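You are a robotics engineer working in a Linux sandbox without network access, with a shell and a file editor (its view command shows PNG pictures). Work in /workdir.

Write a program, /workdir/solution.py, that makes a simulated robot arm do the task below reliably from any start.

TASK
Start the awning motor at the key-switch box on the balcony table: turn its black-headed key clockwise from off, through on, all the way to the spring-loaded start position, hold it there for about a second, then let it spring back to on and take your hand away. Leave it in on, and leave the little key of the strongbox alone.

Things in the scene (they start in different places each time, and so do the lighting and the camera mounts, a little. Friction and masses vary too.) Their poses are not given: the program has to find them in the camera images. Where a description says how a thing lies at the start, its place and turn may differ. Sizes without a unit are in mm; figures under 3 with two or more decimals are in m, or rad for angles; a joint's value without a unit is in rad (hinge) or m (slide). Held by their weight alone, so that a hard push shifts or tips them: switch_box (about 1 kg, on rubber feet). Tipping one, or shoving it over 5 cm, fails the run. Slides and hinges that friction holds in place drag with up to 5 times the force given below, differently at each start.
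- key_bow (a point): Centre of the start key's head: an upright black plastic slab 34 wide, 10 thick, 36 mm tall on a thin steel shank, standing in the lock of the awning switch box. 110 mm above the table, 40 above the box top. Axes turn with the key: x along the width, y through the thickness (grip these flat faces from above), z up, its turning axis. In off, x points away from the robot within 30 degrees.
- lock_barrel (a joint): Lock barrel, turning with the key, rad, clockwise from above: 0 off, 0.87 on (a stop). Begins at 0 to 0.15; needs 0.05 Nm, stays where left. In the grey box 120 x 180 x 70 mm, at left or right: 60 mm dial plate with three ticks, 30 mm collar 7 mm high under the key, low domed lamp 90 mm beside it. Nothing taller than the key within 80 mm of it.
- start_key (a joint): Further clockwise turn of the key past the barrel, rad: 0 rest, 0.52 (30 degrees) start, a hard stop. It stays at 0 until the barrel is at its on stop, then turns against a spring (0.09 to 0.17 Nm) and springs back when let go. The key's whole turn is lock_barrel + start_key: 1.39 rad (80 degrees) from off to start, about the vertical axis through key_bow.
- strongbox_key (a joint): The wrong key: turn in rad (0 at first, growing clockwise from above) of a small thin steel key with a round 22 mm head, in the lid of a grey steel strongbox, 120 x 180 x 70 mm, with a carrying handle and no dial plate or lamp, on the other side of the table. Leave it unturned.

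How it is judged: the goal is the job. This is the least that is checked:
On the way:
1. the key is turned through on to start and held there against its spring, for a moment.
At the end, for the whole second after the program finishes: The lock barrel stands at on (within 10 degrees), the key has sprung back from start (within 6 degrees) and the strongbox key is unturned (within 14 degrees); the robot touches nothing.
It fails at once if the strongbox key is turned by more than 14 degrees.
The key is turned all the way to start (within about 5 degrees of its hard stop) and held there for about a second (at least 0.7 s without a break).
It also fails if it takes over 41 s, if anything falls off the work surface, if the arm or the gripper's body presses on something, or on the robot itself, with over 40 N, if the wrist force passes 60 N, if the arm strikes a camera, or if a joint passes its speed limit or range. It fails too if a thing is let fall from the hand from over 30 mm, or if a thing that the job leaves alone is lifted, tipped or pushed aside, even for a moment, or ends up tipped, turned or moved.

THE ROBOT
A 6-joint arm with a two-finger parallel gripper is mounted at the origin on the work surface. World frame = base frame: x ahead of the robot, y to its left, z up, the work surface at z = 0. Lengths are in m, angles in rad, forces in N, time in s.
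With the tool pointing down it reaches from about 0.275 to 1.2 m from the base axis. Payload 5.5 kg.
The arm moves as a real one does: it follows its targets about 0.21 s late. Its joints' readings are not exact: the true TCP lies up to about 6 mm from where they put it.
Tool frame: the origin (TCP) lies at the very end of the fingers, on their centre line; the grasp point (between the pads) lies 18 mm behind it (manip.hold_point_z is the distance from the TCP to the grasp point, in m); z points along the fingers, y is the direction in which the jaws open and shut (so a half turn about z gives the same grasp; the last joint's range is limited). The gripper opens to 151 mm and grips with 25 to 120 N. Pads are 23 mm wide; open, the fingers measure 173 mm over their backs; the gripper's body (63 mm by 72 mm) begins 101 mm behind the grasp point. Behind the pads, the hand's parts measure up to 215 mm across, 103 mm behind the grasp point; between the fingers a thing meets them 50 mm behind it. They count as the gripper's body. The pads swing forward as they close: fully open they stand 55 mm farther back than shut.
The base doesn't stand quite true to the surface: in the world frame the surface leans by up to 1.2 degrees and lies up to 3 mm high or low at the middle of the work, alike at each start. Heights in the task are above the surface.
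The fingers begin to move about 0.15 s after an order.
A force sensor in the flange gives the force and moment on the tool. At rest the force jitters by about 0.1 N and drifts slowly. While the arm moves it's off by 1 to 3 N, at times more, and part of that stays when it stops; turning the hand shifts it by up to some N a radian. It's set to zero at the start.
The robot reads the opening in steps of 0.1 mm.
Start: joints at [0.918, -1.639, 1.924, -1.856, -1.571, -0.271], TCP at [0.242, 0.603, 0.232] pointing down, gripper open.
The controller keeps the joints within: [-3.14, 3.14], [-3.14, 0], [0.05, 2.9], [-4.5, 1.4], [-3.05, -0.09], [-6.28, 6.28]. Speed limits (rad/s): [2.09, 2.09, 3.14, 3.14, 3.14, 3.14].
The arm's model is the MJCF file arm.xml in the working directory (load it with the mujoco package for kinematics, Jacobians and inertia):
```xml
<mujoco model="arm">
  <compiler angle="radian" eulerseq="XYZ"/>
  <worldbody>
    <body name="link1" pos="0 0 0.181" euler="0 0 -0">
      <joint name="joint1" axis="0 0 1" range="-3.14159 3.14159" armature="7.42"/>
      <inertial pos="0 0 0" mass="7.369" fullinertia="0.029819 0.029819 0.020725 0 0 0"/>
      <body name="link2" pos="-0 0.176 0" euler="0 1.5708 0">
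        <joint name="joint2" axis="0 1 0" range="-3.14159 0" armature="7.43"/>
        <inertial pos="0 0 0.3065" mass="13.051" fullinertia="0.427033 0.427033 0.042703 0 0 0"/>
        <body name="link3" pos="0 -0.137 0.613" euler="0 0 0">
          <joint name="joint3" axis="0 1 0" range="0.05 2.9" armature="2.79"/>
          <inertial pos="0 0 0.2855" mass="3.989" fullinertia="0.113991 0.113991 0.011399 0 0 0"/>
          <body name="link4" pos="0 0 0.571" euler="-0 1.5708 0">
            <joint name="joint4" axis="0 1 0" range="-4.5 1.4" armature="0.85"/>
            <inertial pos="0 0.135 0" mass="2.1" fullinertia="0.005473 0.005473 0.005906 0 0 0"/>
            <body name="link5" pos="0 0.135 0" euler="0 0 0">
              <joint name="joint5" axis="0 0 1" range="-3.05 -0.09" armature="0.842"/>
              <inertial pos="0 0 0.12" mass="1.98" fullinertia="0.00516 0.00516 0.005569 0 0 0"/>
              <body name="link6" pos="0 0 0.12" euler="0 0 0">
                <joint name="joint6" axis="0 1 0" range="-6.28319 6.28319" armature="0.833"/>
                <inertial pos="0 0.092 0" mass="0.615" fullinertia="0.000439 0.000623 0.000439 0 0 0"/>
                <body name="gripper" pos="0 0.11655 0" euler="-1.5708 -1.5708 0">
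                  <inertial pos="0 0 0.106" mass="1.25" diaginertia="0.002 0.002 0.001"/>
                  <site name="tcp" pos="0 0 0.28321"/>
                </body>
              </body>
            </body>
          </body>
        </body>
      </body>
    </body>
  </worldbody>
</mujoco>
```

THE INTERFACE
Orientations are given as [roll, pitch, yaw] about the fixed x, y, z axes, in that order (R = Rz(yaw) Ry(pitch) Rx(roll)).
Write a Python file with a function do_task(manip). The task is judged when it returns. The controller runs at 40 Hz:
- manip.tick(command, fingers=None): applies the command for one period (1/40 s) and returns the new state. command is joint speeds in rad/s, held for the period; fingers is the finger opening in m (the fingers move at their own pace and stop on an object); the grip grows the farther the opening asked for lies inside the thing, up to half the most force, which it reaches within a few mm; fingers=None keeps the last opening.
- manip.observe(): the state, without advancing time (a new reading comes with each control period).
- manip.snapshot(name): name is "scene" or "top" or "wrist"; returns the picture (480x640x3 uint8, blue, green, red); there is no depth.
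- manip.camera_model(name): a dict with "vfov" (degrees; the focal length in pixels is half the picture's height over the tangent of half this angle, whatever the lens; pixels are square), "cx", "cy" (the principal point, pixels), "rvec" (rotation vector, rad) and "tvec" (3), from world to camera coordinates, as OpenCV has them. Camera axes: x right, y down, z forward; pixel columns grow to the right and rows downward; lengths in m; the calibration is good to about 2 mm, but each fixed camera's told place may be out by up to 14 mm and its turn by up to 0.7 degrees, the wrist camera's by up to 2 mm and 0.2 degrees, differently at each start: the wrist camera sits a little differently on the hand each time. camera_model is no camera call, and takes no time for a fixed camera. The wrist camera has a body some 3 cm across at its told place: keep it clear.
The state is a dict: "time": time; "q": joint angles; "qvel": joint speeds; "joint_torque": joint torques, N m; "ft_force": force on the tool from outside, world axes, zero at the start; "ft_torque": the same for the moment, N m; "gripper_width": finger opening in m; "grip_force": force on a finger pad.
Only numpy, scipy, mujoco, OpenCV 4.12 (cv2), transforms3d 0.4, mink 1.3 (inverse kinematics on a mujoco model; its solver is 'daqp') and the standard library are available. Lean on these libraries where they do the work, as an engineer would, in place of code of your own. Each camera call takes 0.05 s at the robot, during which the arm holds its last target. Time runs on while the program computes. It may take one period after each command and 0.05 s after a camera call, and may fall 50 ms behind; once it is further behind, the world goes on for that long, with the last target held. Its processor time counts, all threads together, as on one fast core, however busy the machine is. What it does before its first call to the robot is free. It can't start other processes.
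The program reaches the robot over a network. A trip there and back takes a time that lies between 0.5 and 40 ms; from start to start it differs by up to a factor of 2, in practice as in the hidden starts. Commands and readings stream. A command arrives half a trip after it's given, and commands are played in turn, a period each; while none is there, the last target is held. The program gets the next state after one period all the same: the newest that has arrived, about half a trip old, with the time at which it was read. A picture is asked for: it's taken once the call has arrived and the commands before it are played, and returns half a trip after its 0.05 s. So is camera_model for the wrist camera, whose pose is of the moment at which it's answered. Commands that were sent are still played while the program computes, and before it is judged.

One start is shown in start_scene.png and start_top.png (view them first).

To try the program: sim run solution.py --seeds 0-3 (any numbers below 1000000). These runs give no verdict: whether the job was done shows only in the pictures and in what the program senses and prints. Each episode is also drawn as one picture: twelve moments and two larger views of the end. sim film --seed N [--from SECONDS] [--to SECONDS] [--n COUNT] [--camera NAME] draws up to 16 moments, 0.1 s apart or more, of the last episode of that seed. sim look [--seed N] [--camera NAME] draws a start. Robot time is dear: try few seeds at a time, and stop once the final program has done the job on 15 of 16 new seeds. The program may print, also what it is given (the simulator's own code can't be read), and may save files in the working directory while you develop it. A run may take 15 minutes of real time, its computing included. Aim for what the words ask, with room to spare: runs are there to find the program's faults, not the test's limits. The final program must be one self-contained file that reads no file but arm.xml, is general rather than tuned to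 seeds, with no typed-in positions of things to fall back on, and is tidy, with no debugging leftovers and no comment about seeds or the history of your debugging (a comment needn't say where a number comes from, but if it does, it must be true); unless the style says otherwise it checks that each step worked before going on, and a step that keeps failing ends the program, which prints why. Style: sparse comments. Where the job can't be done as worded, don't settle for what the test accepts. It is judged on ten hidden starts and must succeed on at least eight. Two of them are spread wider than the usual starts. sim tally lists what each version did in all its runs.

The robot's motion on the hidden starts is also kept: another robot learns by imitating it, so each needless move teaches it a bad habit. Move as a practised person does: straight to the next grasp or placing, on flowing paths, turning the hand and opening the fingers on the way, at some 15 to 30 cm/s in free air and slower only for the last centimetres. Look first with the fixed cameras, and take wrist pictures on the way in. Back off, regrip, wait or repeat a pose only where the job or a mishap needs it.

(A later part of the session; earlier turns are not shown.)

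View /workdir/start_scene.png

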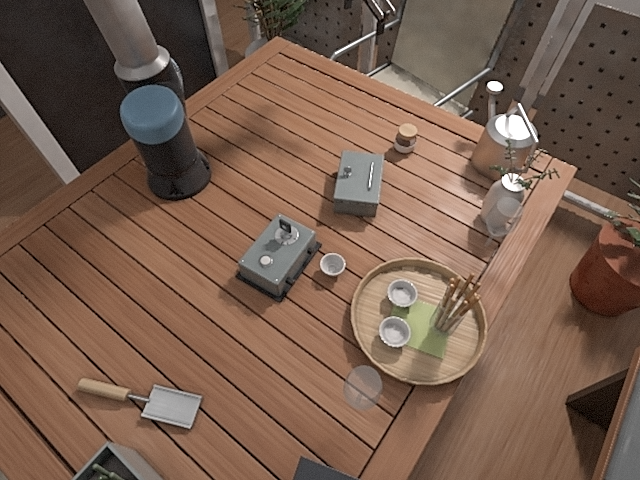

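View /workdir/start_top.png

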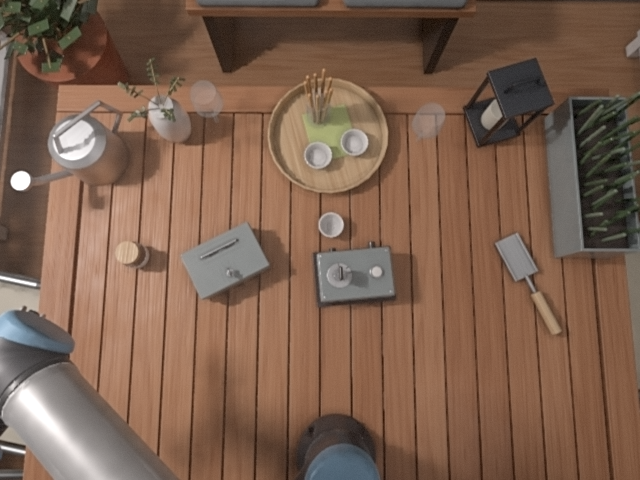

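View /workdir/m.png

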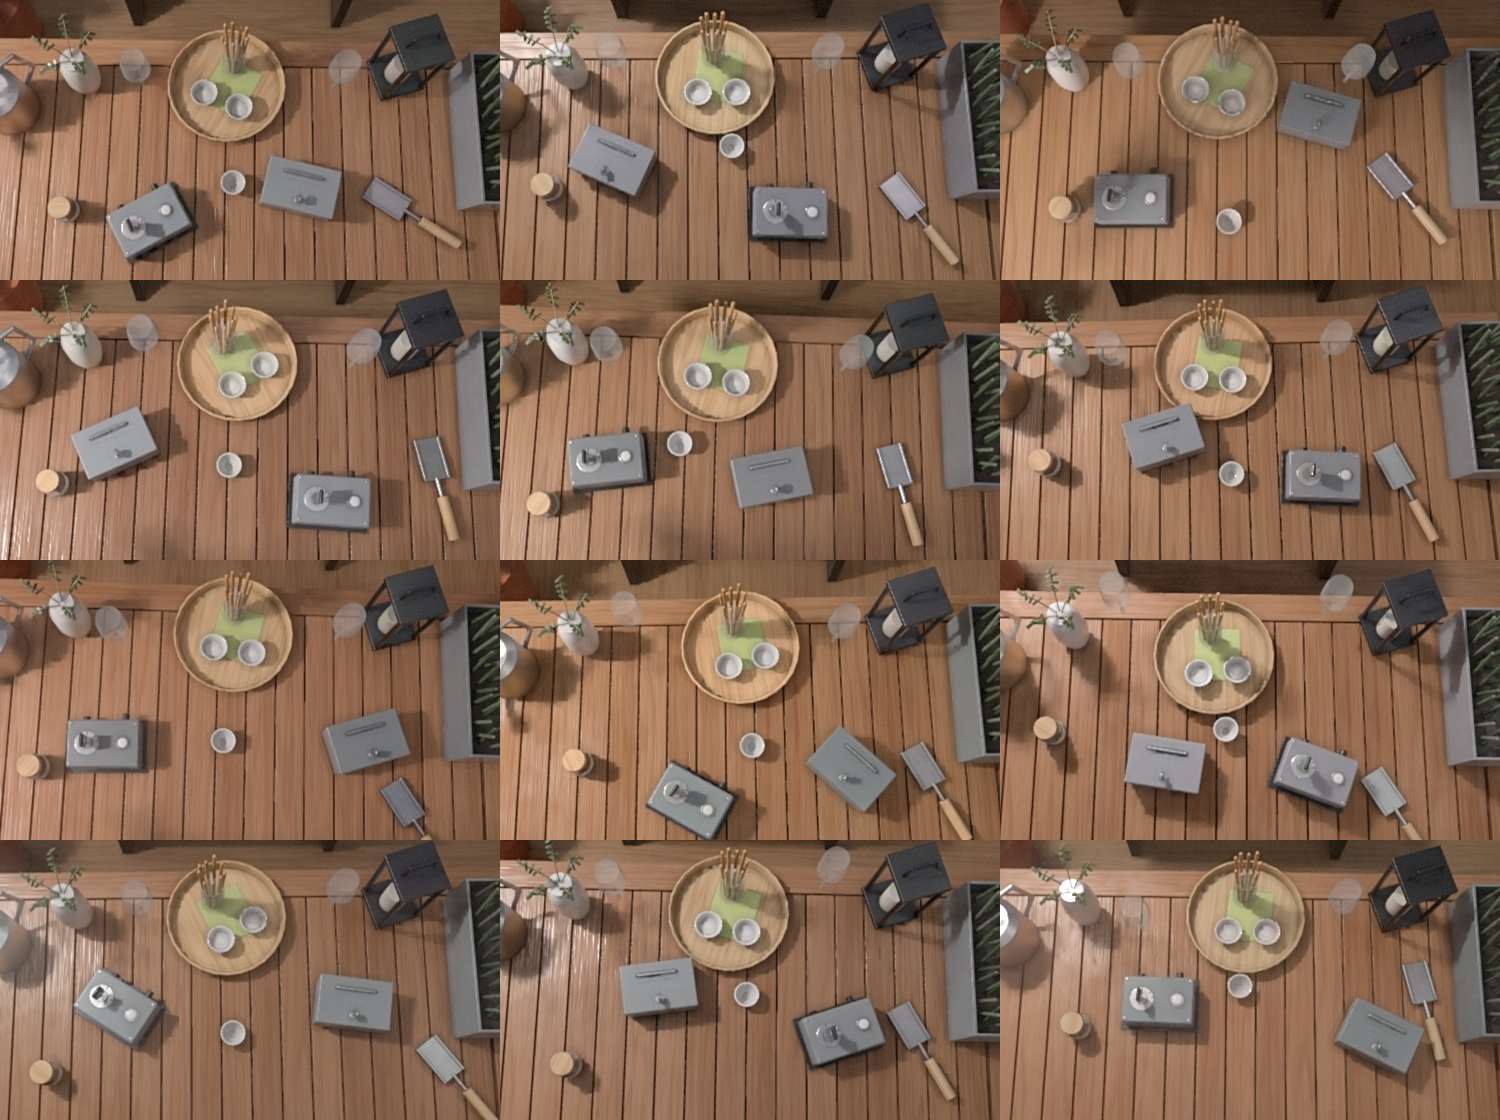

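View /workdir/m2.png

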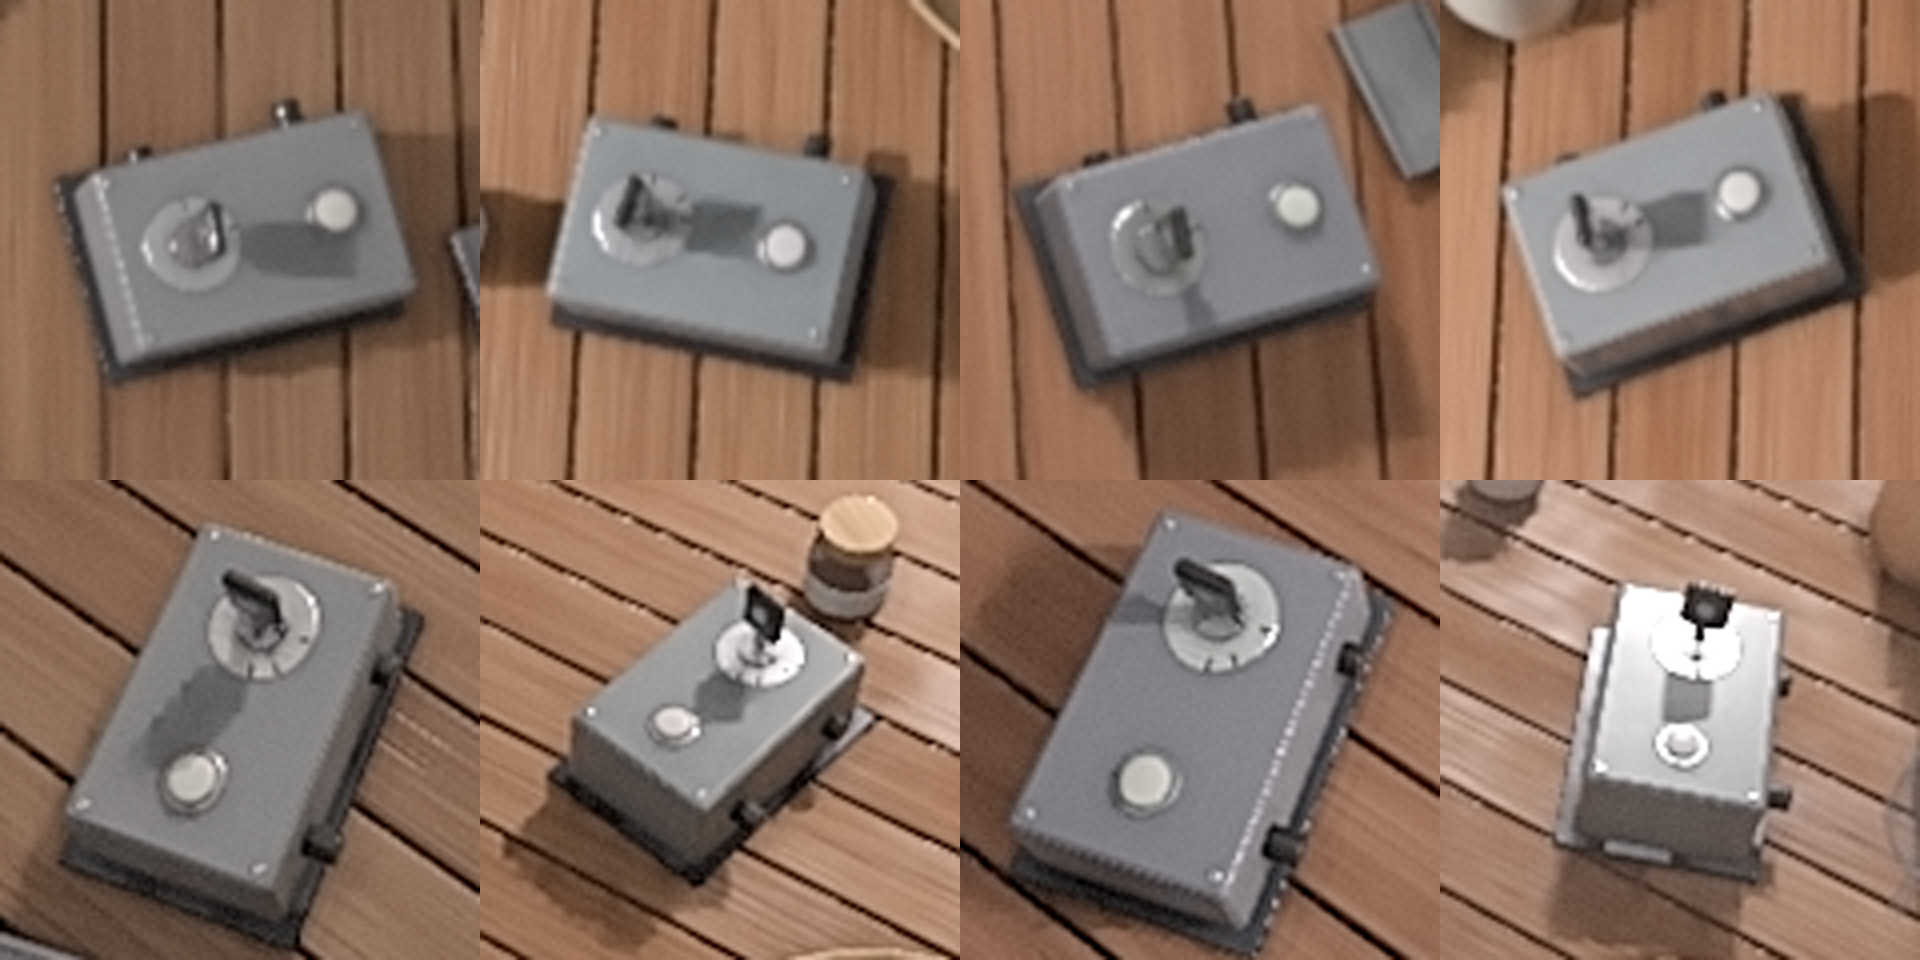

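```bash
cd /workdir; for s in $(seq 16 39); do sim look --seed $s --camera top >/dev/null; done; cat > coarse.py <<'E'
import cv2, numpy as np
BOX_SIZE=np.array([.120,.180]); BOX_TOP=.070; DIAL_R=.030; LAMP_R=.011; LAMP_GAP=.090

def rot2(a):
    return np.array([[np.cos(a), -np.sin(a)], [np.sin(a), np.cos(a)]])

class View:
    def __init__(self, image, model):
        self.image = image
        self.f = image.shape[0] / 2 / np.tan(np.radians(model["vfov"]) / 2)
        self.c = np.array([model["cx"], model["cy"]])
        self.R = cv2.Rodrigues(np.asarray(model["rvec"], float))[0]
        self.eye = -self.R.T @ np.asarray(model["tvec"], float)
    def project(self, p):
        c = (p - self.eye) @ self.R.T
        return self.c + self.f * c[..., :2] / c[..., 2:]
    def plan(self, corner, shape, step, z):
        K=np.array([[self.f,0,self.c[0]],[0,self.f,self.c[1]],[0,0,1]])
        H=K@self.R@np.column_stack([[0,step,0],[step,0,0],np.r_[corner,z]-self.eye])
        return cv2.warpPerspective(self.image,H,shape[::-1],flags=cv2.INTER_LINEAR|cv2.WARP_INVERSE_MAP)

def find(view):
    step=.0025; corner=np.array([.15,-.7]); shape=(320,560)
    im=view.plan(corner,shape,step,BOX_TOP).astype(np.float32)
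    im=cv2.GaussianBlur(im,(0,0),.7)
    b,g,r=cv2.split(im)
    lum=(b+g+r)/3
    grey=np.clip((.25-(im.max(2)-im.min(2))/(lum+1))/.1,0,1)*(lum>45)
    return im,grey
if __name__=='__main__':
    import pickle,glob
    D=[pickle.load(open(f,'rb')) for f in sorted(glob.glob('d/g*.pkl'))]
    o=[]
    for d in D:
        im,g=find(View(*d['top']));o.append(np.hstack([im,cv2.cvtColor((g*255).astype(np.float32),cv2.COLOR_GRAY2BGR)]))
    cv2.imwrite('m.png',np.vstack(o))
    for i in range(1,37):
        im=cv2.imread(f'pics/look_{i}.png').astype(float)[170:330,150:520].reshape(-1,3)
        s=(im[:,2]-im[:,0])/im.mean(1);print(i,np.percentile(s,[2,5,10,20,30,50]).round(2))
E
python coarse.py
```

View /workdir/m.png

```text
1 [-0.03 -0.03  0.    0.42  0.5   0.55]
2 [-0.05 -0.04 -0.02  0.37  0.47  0.52]
3 [-0.01  0.    0.07  0.48  0.55  0.59]
4 [-0.04 -0.03 -0.01  0.4   0.47  0.52]
5 [-0.02 -0.02 -0.01  0.41  0.48  0.54]
6 [-0.02 -0.02  0.02  0.42  0.49  0.56]
7 [-0.03 -0.02  0.01  0.46  0.53  0.57]
8 [-0.04 -0.04  0.01  0.47  0.53  0.6 ]
9 [-0.02 -0.02  0.    0.38  0.51  0.58]
10 [-0.03 -0.03  0.    0.37  0.46  0.52]
11 [-0.03 -0.03 -0.01  0.37  0.45  0.51]
12 [-0.02 -0.02  0.03  0.38  0.47  0.53]
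13 [-0.03 -0.03  0.    0.42  0.52  0.59]
14 [-0.05 -0.04 -0.01  0.39  0.45  0.49]
15 [-0.05 -0.04 -0.02  0.41  0.48  0.54]
16 [-0.02 -0.01  0.01  0.41  0.48  0.56]
17 [-0.06 -0.05  0.    0.4   0.46  0.52]
18 [-0.02  0.    0.03  0.41  0.49  0.55]
19 [-0.07 -0.06 -0.04  0.39  0.51  0.55]
20 [-0.04 -0.04 -0.01  0.39  0.47  0.53]
21 [-0.01  0.    0.02  0.42  0.51  0.58]
22 [-0.03 -0.03  0.01  0.39  0.46  0.51]
23 [-0.02 -0.02  0.02  0.43  0.48  0.54]
24 [-0.03 -0.03 -0.01  0.44  0.52  0.58]
25 [-0.04 -0.03 -0.    0.39  0.53  0.6 ]
26 [-0.01 -0.01  0.02  0.44  0.51  0.58]
27 [-0.02 -0.01  0.02  0.44  0.54  0.62]
28 [-0.01 -0.01  0.02  0.38  0.45  0.51]
29 [-0.01 -0.01  0.02  0.41  0.52  0.59]
30 [-0.03 -0.03  0.01  0.44  0.53  0.6 ]
31 [0.   0.01 0.04 0.46 0.54 0.59]
32 [-0.03 -0.03  0.    0.39  0.47  0.54]
33 [-0.05 -0.05 -0.03  0.41  0.5   0.56]
34 [-0.01 -0.01  0.    0.43  0.55  0.6 ]
35 [-0.04 -0.03  0.02  0.48  0.55  0.6 ]
36 [-0.03 -0.03  0.    0.45  0.53  0.59]
[ WARN:0@0.096] global loadsave.cpp:1063 imwrite_ Unsupported depth image for selected encoder is fallbacked to CV_8U.
```

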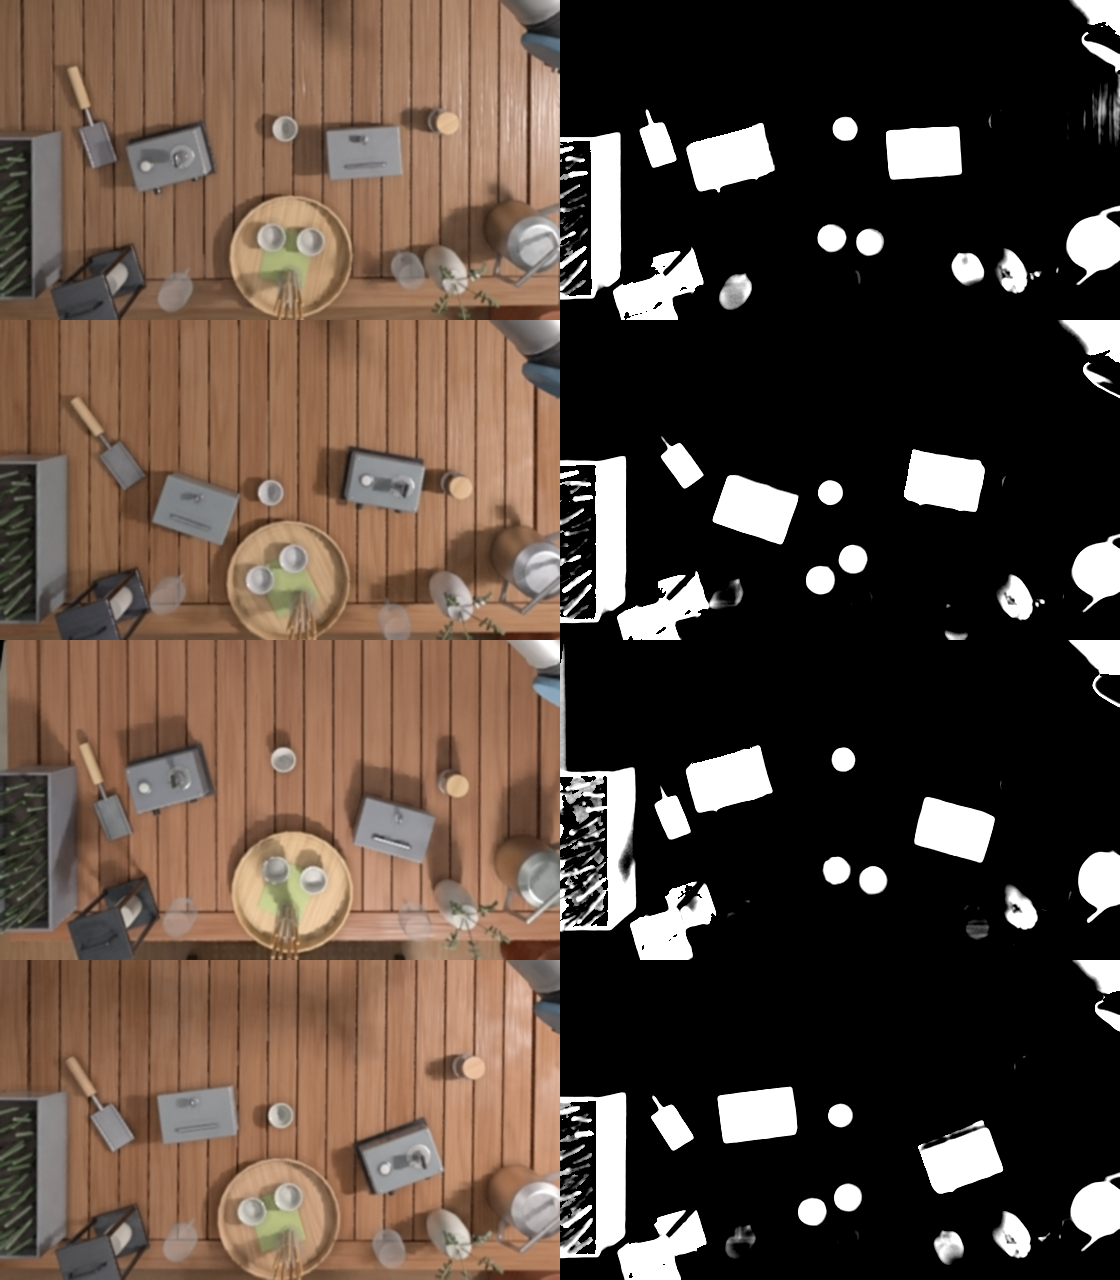

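```bash
cd /workdir; python - <<'E'
s=open('coarse.py').read()
s=s[:s.index('def find')]+'''
def ring_score(lum, radius, order):
    """How well the edges round each pixel form a circle: of either sign (order 2) or bright inside (order 1)."""
    g = cv2.Sobel(lum, cv2.CV_32F, 1, 0) + 1j * cv2.Sobel(lum, cv2.CV_32F, 0, 1)
    size = np.abs(g) + 1e-6
    field = (-g / size) ** order * size / (size + 25)
    n = int(radius) + 3
    v, u = np.mgrid[-n:n + 1, -n:n + 1]
    ring = np.exp(-((np.hypot(u, v) - radius) / 1.0) ** 2)
    kernel = ring / ring.sum() * np.exp(1j * order * np.arctan2(v, u))
    return sum(cv2.filter2D(part(field).astype(np.float32), -1, part(kernel)) for part in (np.real, np.imag))

def find(view,all=False):
    step=.002; corner=np.array([.2,-.6]); shape=(350,600)
    im=view.plan(corner,shape,step,BOX_TOP).astype(np.float32)
    b,g,r=cv2.split(im)
    lum=(b+g+r)/3
    grey=(np.abs(r-b)<.22*lum+2).astype(np.float32)
    n=int(.075/step)|1
    on_box=np.clip((cv2.blur(grey,(n,n))-.75)/.2,0,1)
    dial=ring_score(lum,DIAL_R/step,2)*on_box
    lamp=ring_score(lum,LAMP_R/step,1)*on_box
    yaws=np.radians(np.arange(-70,71,1.))
    off=np.round(np.c_[np.sin(yaws),-np.cos(yaws)]*LAMP_GAP/step).astype(int)
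    lamp=np.pad(cv2.dilate(lamp,np.ones((3,3)))*.5+lamp*.5,50)
    P=np.argwhere(dial>.08)
    S=np.sqrt(np.maximum(0,dial[P[:,0],P[:,1],None]*lamp[P[:,0,None]+50+off[:,0],P[:,1,None]+50+off[:,1]]))
    i,j=np.unravel_index(S.argmax(),S.shape)
    far=np.linalg.norm(P-P[i],axis=1)>15
    return corner+P[i]*step,yaws[j],S.max(),S[far].max(),dial[tuple(P[i])],im,P[i],P[i]+off[j]
if __name__=='__main__':
    import pickle,glob,time
    D=[pickle.load(open(f,'rb')) for f in sorted(glob.glob('d/g*.pkl'))]
    V=[View(*d['top']) for d in D]+[View(cv2.imread(f'pics/look_{i}.png'),D[0]['top'][1]) for i in range(1,37)]
    o=[]
    for v in V:
        t=time.process_time();p,y,s,s2,dl,im,a,b=find(v);print(p.round(3),round(np.degrees(y)),'%.2f %.2f %.2f'%(s,s2,dl),round(time.process_time()-t,3))
        c=cv2.resize(np.pad(im,((50,50),(0,0),(0,0)))[a[0]:a[0]+100,a[1]-80:a[1]+40],None,fx=2,fy=2).astype(np.uint8)
        cv2.circle(c,(161,101),30,(0,0,255));cv2.circle(c,(int(161+2*(b[1]-a[1])),int(101+2*(b[0]-a[0]))),11,(0,255,0));o.append(c)
    cv2.imwrite('m.png',np.vstack([np.hstack(o[i:i+8]) for i in range(0,40,8)]))
'''
open('coarse.py','w').write(s)
E
python coarse.py
```

View /workdir/m.png

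```text
[ 0.542 -0.246] 14 0.63 0.21 0.49 0.061
[0.566 0.304] -10 0.50 0.38 0.30 0.055
[ 0.496 -0.252] 14 0.51 0.23 0.31 0.054
[0.64  0.346] 21 0.59 0.21 0.41 0.048
[0.394 0.264] 29 0.67 0.26 0.51 0.051
[ 0.442 -0.086] 0 0.62 0.27 0.47 0.054
[0.464 0.316] 2 0.62 0.33 0.47 0.048
[ 0.424 -0.188] -3 0.63 0.22 0.50 0.051
[0.508 0.378] 8 0.61 0.32 0.46 0.056
[ 0.486 -0.168] 0 0.57 0.30 0.41 0.051
[0.5   0.386] 1 0.70 0.27 0.57 0.052
[0.384 0.16 ] -28 0.61 0.33 0.46 0.05
[ 0.456 -0.154] -19 0.61 0.28 0.45 0.049
[0.568 0.352] -30 0.71 0.29 0.68 0.05
[ 0.486 -0.218] 18 0.47 0.31 0.26 0.05
[0.566 0.252] 0 0.72 0.41 0.67 0.046
[ 0.67  -0.178] -5 0.49 0.23 0.29 0.044
[0.438 0.232] 0 0.63 0.32 0.48 0.045
[ 0.564 -0.104] -31 0.52 0.32 0.32 0.047
[ 0.43  -0.064] -17 0.72 0.23 0.62 0.049
[ 0.512 -0.146] 14 0.66 0.25 0.51 0.049
[0.568 0.284] -16 0.49 0.26 0.30 0.046
[ 0.482 -0.198] -12 0.60 0.22 0.47 0.046
[0.564 0.384] -13 0.71 0.31 0.62 0.046
[ 0.46  -0.082] -8 0.66 0.27 0.54 0.046
[0.472 0.29 ] -3 0.60 0.31 0.45 0.047
[0.482 0.164] 17 0.62 0.31 0.45 0.048
[ 0.398 -0.178] -22 0.60 0.20 0.46 0.046
[0.454 0.322] 11 0.76 0.32 0.67 0.045
[0.554 0.252] -1 0.70 0.33 0.59 0.045
[0.508 0.296] 1 0.64 0.32 0.52 0.046
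[ 0.58  -0.238] -10 0.43 0.30 0.23 0.051
[ 0.522 -0.094] 14 0.65 0.25 0.52 0.046
[ 0.63  -0.256] 8 0.51 0.33 0.33 0.049
[0.502 0.25 ] -8 0.70 0.21 0.59 0.046
[ 0.398 -0.326] -5 0.52 0.22 0.34 0.045
[0.488 0.188] -25 0.69 0.32 0.60 0.048
[ 0.39  -0.218] 14 0.69 0.22 0.61 0.044
[0.554 0.308] 1 0.55 0.30 0.38 0.047
[ 0.574 -0.206] -3 0.56 0.29 0.37 0.052
```

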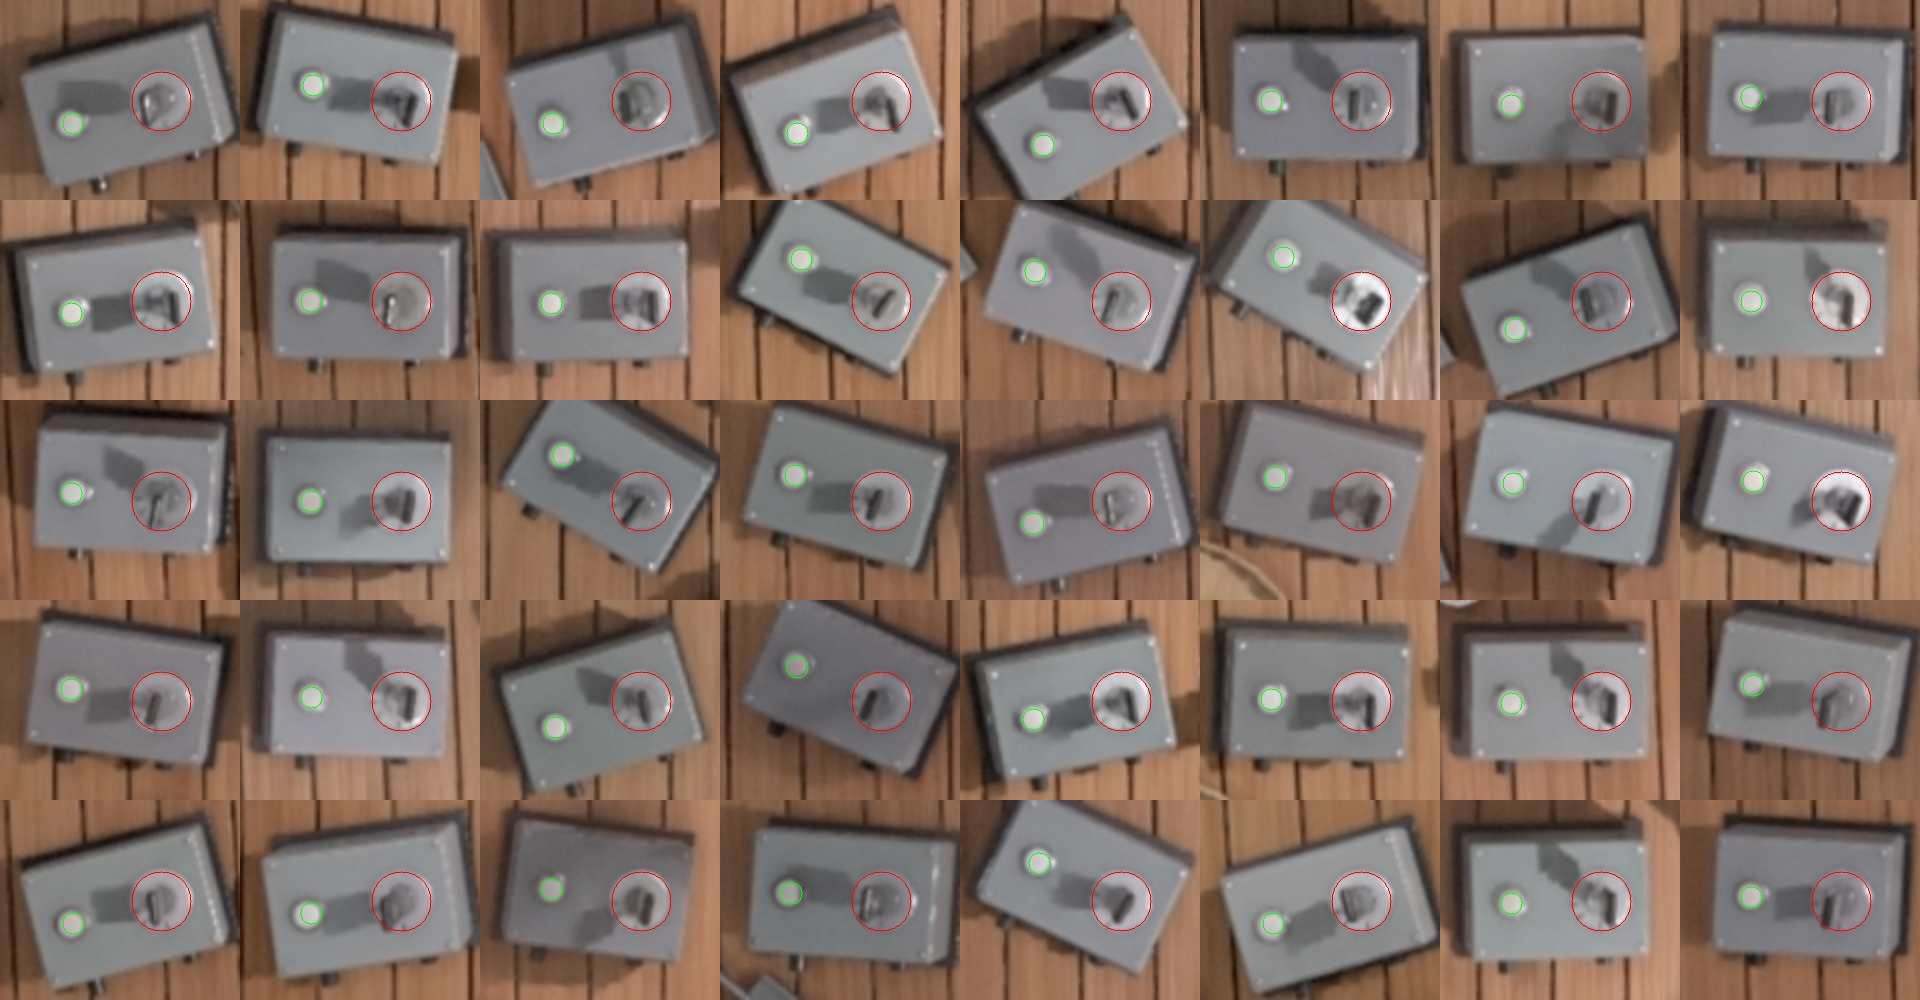

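```bash
cd /workdir; python - <<'E'
s=open('coarse.py').read()
s=s[:s.index("if __name__")]+'''
import mujoco,pickle,time
M=mujoco.MjModel.from_xml_path('arm.xml');Dd=mujoco.MjData(M)
def fk(q):
    Dd.qpos[:]=q;mujoco.mj_kinematics(M,Dd);mujoco.mj_comPos(M,Dd)
    return Dd.site_xpos[0].copy(),Dd.site_xmat[0].reshape(3,3).copy()
def ik(q,p,yaw):
    Rt=np.array([[np.cos(yaw),np.sin(yaw),0],[np.sin(yaw),-np.cos(yaw),0],[0,0,-1]]);q=q.copy()
    for _ in range(3):
        a,R=fk(q);J=np.zeros((6,6));mujoco.mj_jacSite(M,Dd,J[:3],J[3:],0)
        q+=np.linalg.solve(J,np.r_[p-a,cv2.Rodrigues(Rt@R.T)[0].ravel()])
    return q
def do_task(m):
    v=View(m.snapshot('top'),m.camera_model('top'));k,y=find(v)[:2];print(k,y)
    q=m.observe()['q'].copy();p,R=fk(q);cur=np.r_[p,np.arctan2(R[1,0],R[0,0])];L=[];P=[]
    def go(g,T,w):
        nonlocal q,cur
        n=int(T*40)
        for i in range(1,n+15):
            s=min(i/n,1);s=s**3*(10-15*s+6*s*s);x=cur+(g-cur)*s
            q2=ik(q,x[:3],x[3]);st=m.tick((q2-q)*40,w);q=q2;L.append((q.copy(),st))
        cur=g
        a=m.observe();im=m.snapshot('wrist');b=m.observe();c=m.camera_model('wrist');d=m.observe();P.append((im,c,b));print(a['time'],b['time'],d['time'],b['gripper_width'])
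    go(np.r_[k,.22,y],3,.05)
    go(np.r_[k,.17,y],.6,.05)
    go(np.r_[k,.145,y],.5,.05)
    go(np.r_[k,.145,y-1.39],1.5,.05)
    pickle.dump((L,P,k,y),open('d/e%d.pkl'%(time.time()*1000),'wb'))
'''
open('ex.py','w').write(s)
E
sim run ex.py --seeds 0-3; cat > t3.py <<'E'
import pickle,glob,cv2,numpy as np
E=[pickle.load(open(f,'rb')) for f in sorted(glob.glob('d/e*.pkl'))]
cv2.imwrite('m.png',np.vstack([np.hstack([e[1][i][0] for i in (0,2,3)]) for e in E]))
E
python t3.py; python -c "import matplotlib"
```

View /workdir/m.png

```text
seed 0: ran (8.71 s, 0.06 s of it while the program computed)
  peaks (forces smoothed over 0.04 s; joint_speed as a share of its limit): {'wrist_N': 0.95, 'joint_speed': 0.52}
  printed:
    [0.64  0.346] 0.3665191429188092
    3.4667 3.5333 3.5417 0.050031000000000006
    4.4917 4.5583 4.5667 0.050031000000000006
    5.4167 5.4833 5.4917 0.050031000000000006
    7.3417 7.4083 7.4083 0.050031000000000006
seed 1: ran (8.69 s, 0.07 s of it while the program computed)
  peaks (forces smoothed over 0.04 s; joint_speed as a share of its limit): {'wrist_N': 1.05, 'joint_speed': 0.67}
  printed:
    [ 0.496 -0.252] 0.24434609527920614
    3.475 3.5333 3.5417 0.050031000000000006
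    4.4917 4.55 4.5583 0.050031000000000006
    5.4083 5.4667 5.475 0.050031000000000006
    7.325 7.3833 7.3917 0.050031000000000006
seed 2: ran (8.67 s, 0.05 s of it while the program computed)
  peaks (forces smoothed over 0.04 s; joint_speed as a share of its limit): {'wrist_N': 0.95, 'joint_speed': 0.52}
  printed:
    [0.566 0.304] -0.17453292519943295
    3.4583 3.5167 3.525 0.050031000000000006
    4.475 4.5333 4.5417 0.050031000000000006
    5.3917 5.45 5.4583 0.050031000000000006
    7.3083 7.3667 7.375 0.050031000000000006
seed 3: ran (8.7 s, 0.06 s of it while the program computed)
  peaks (forces smoothed over 0.04 s; joint_speed as a share of its limit): {'wrist_N': 1.05, 'joint_speed': 0.63}
  printed:
    [ 0.542 -0.246] 0.24434609527920614
    3.4667 3.5333 3.5417 0.050031000000000006
    4.4917 4.5583 4.5667 0.050031000000000006
    5.4167 5.4833 5.4833 0.050031000000000006
    7.3333 7.3917 7.4 0.050031000000000006
seed 0 drawn, picture: /workdir/pics/film_8_0.png
seed 1 drawn, picture: /workdir/pics/film_8_1.png
seed 2 drawn, picture: /workdir/pics/film_8_2.png
seed 3 drawn, picture: /workdir/pics/film_8_3.png
4 run
Traceback (most recent call last):
  File "<string>", line 1, in <module>
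    import matplotlib
ModuleNotFoundError: No module named 'matplotlib'
```

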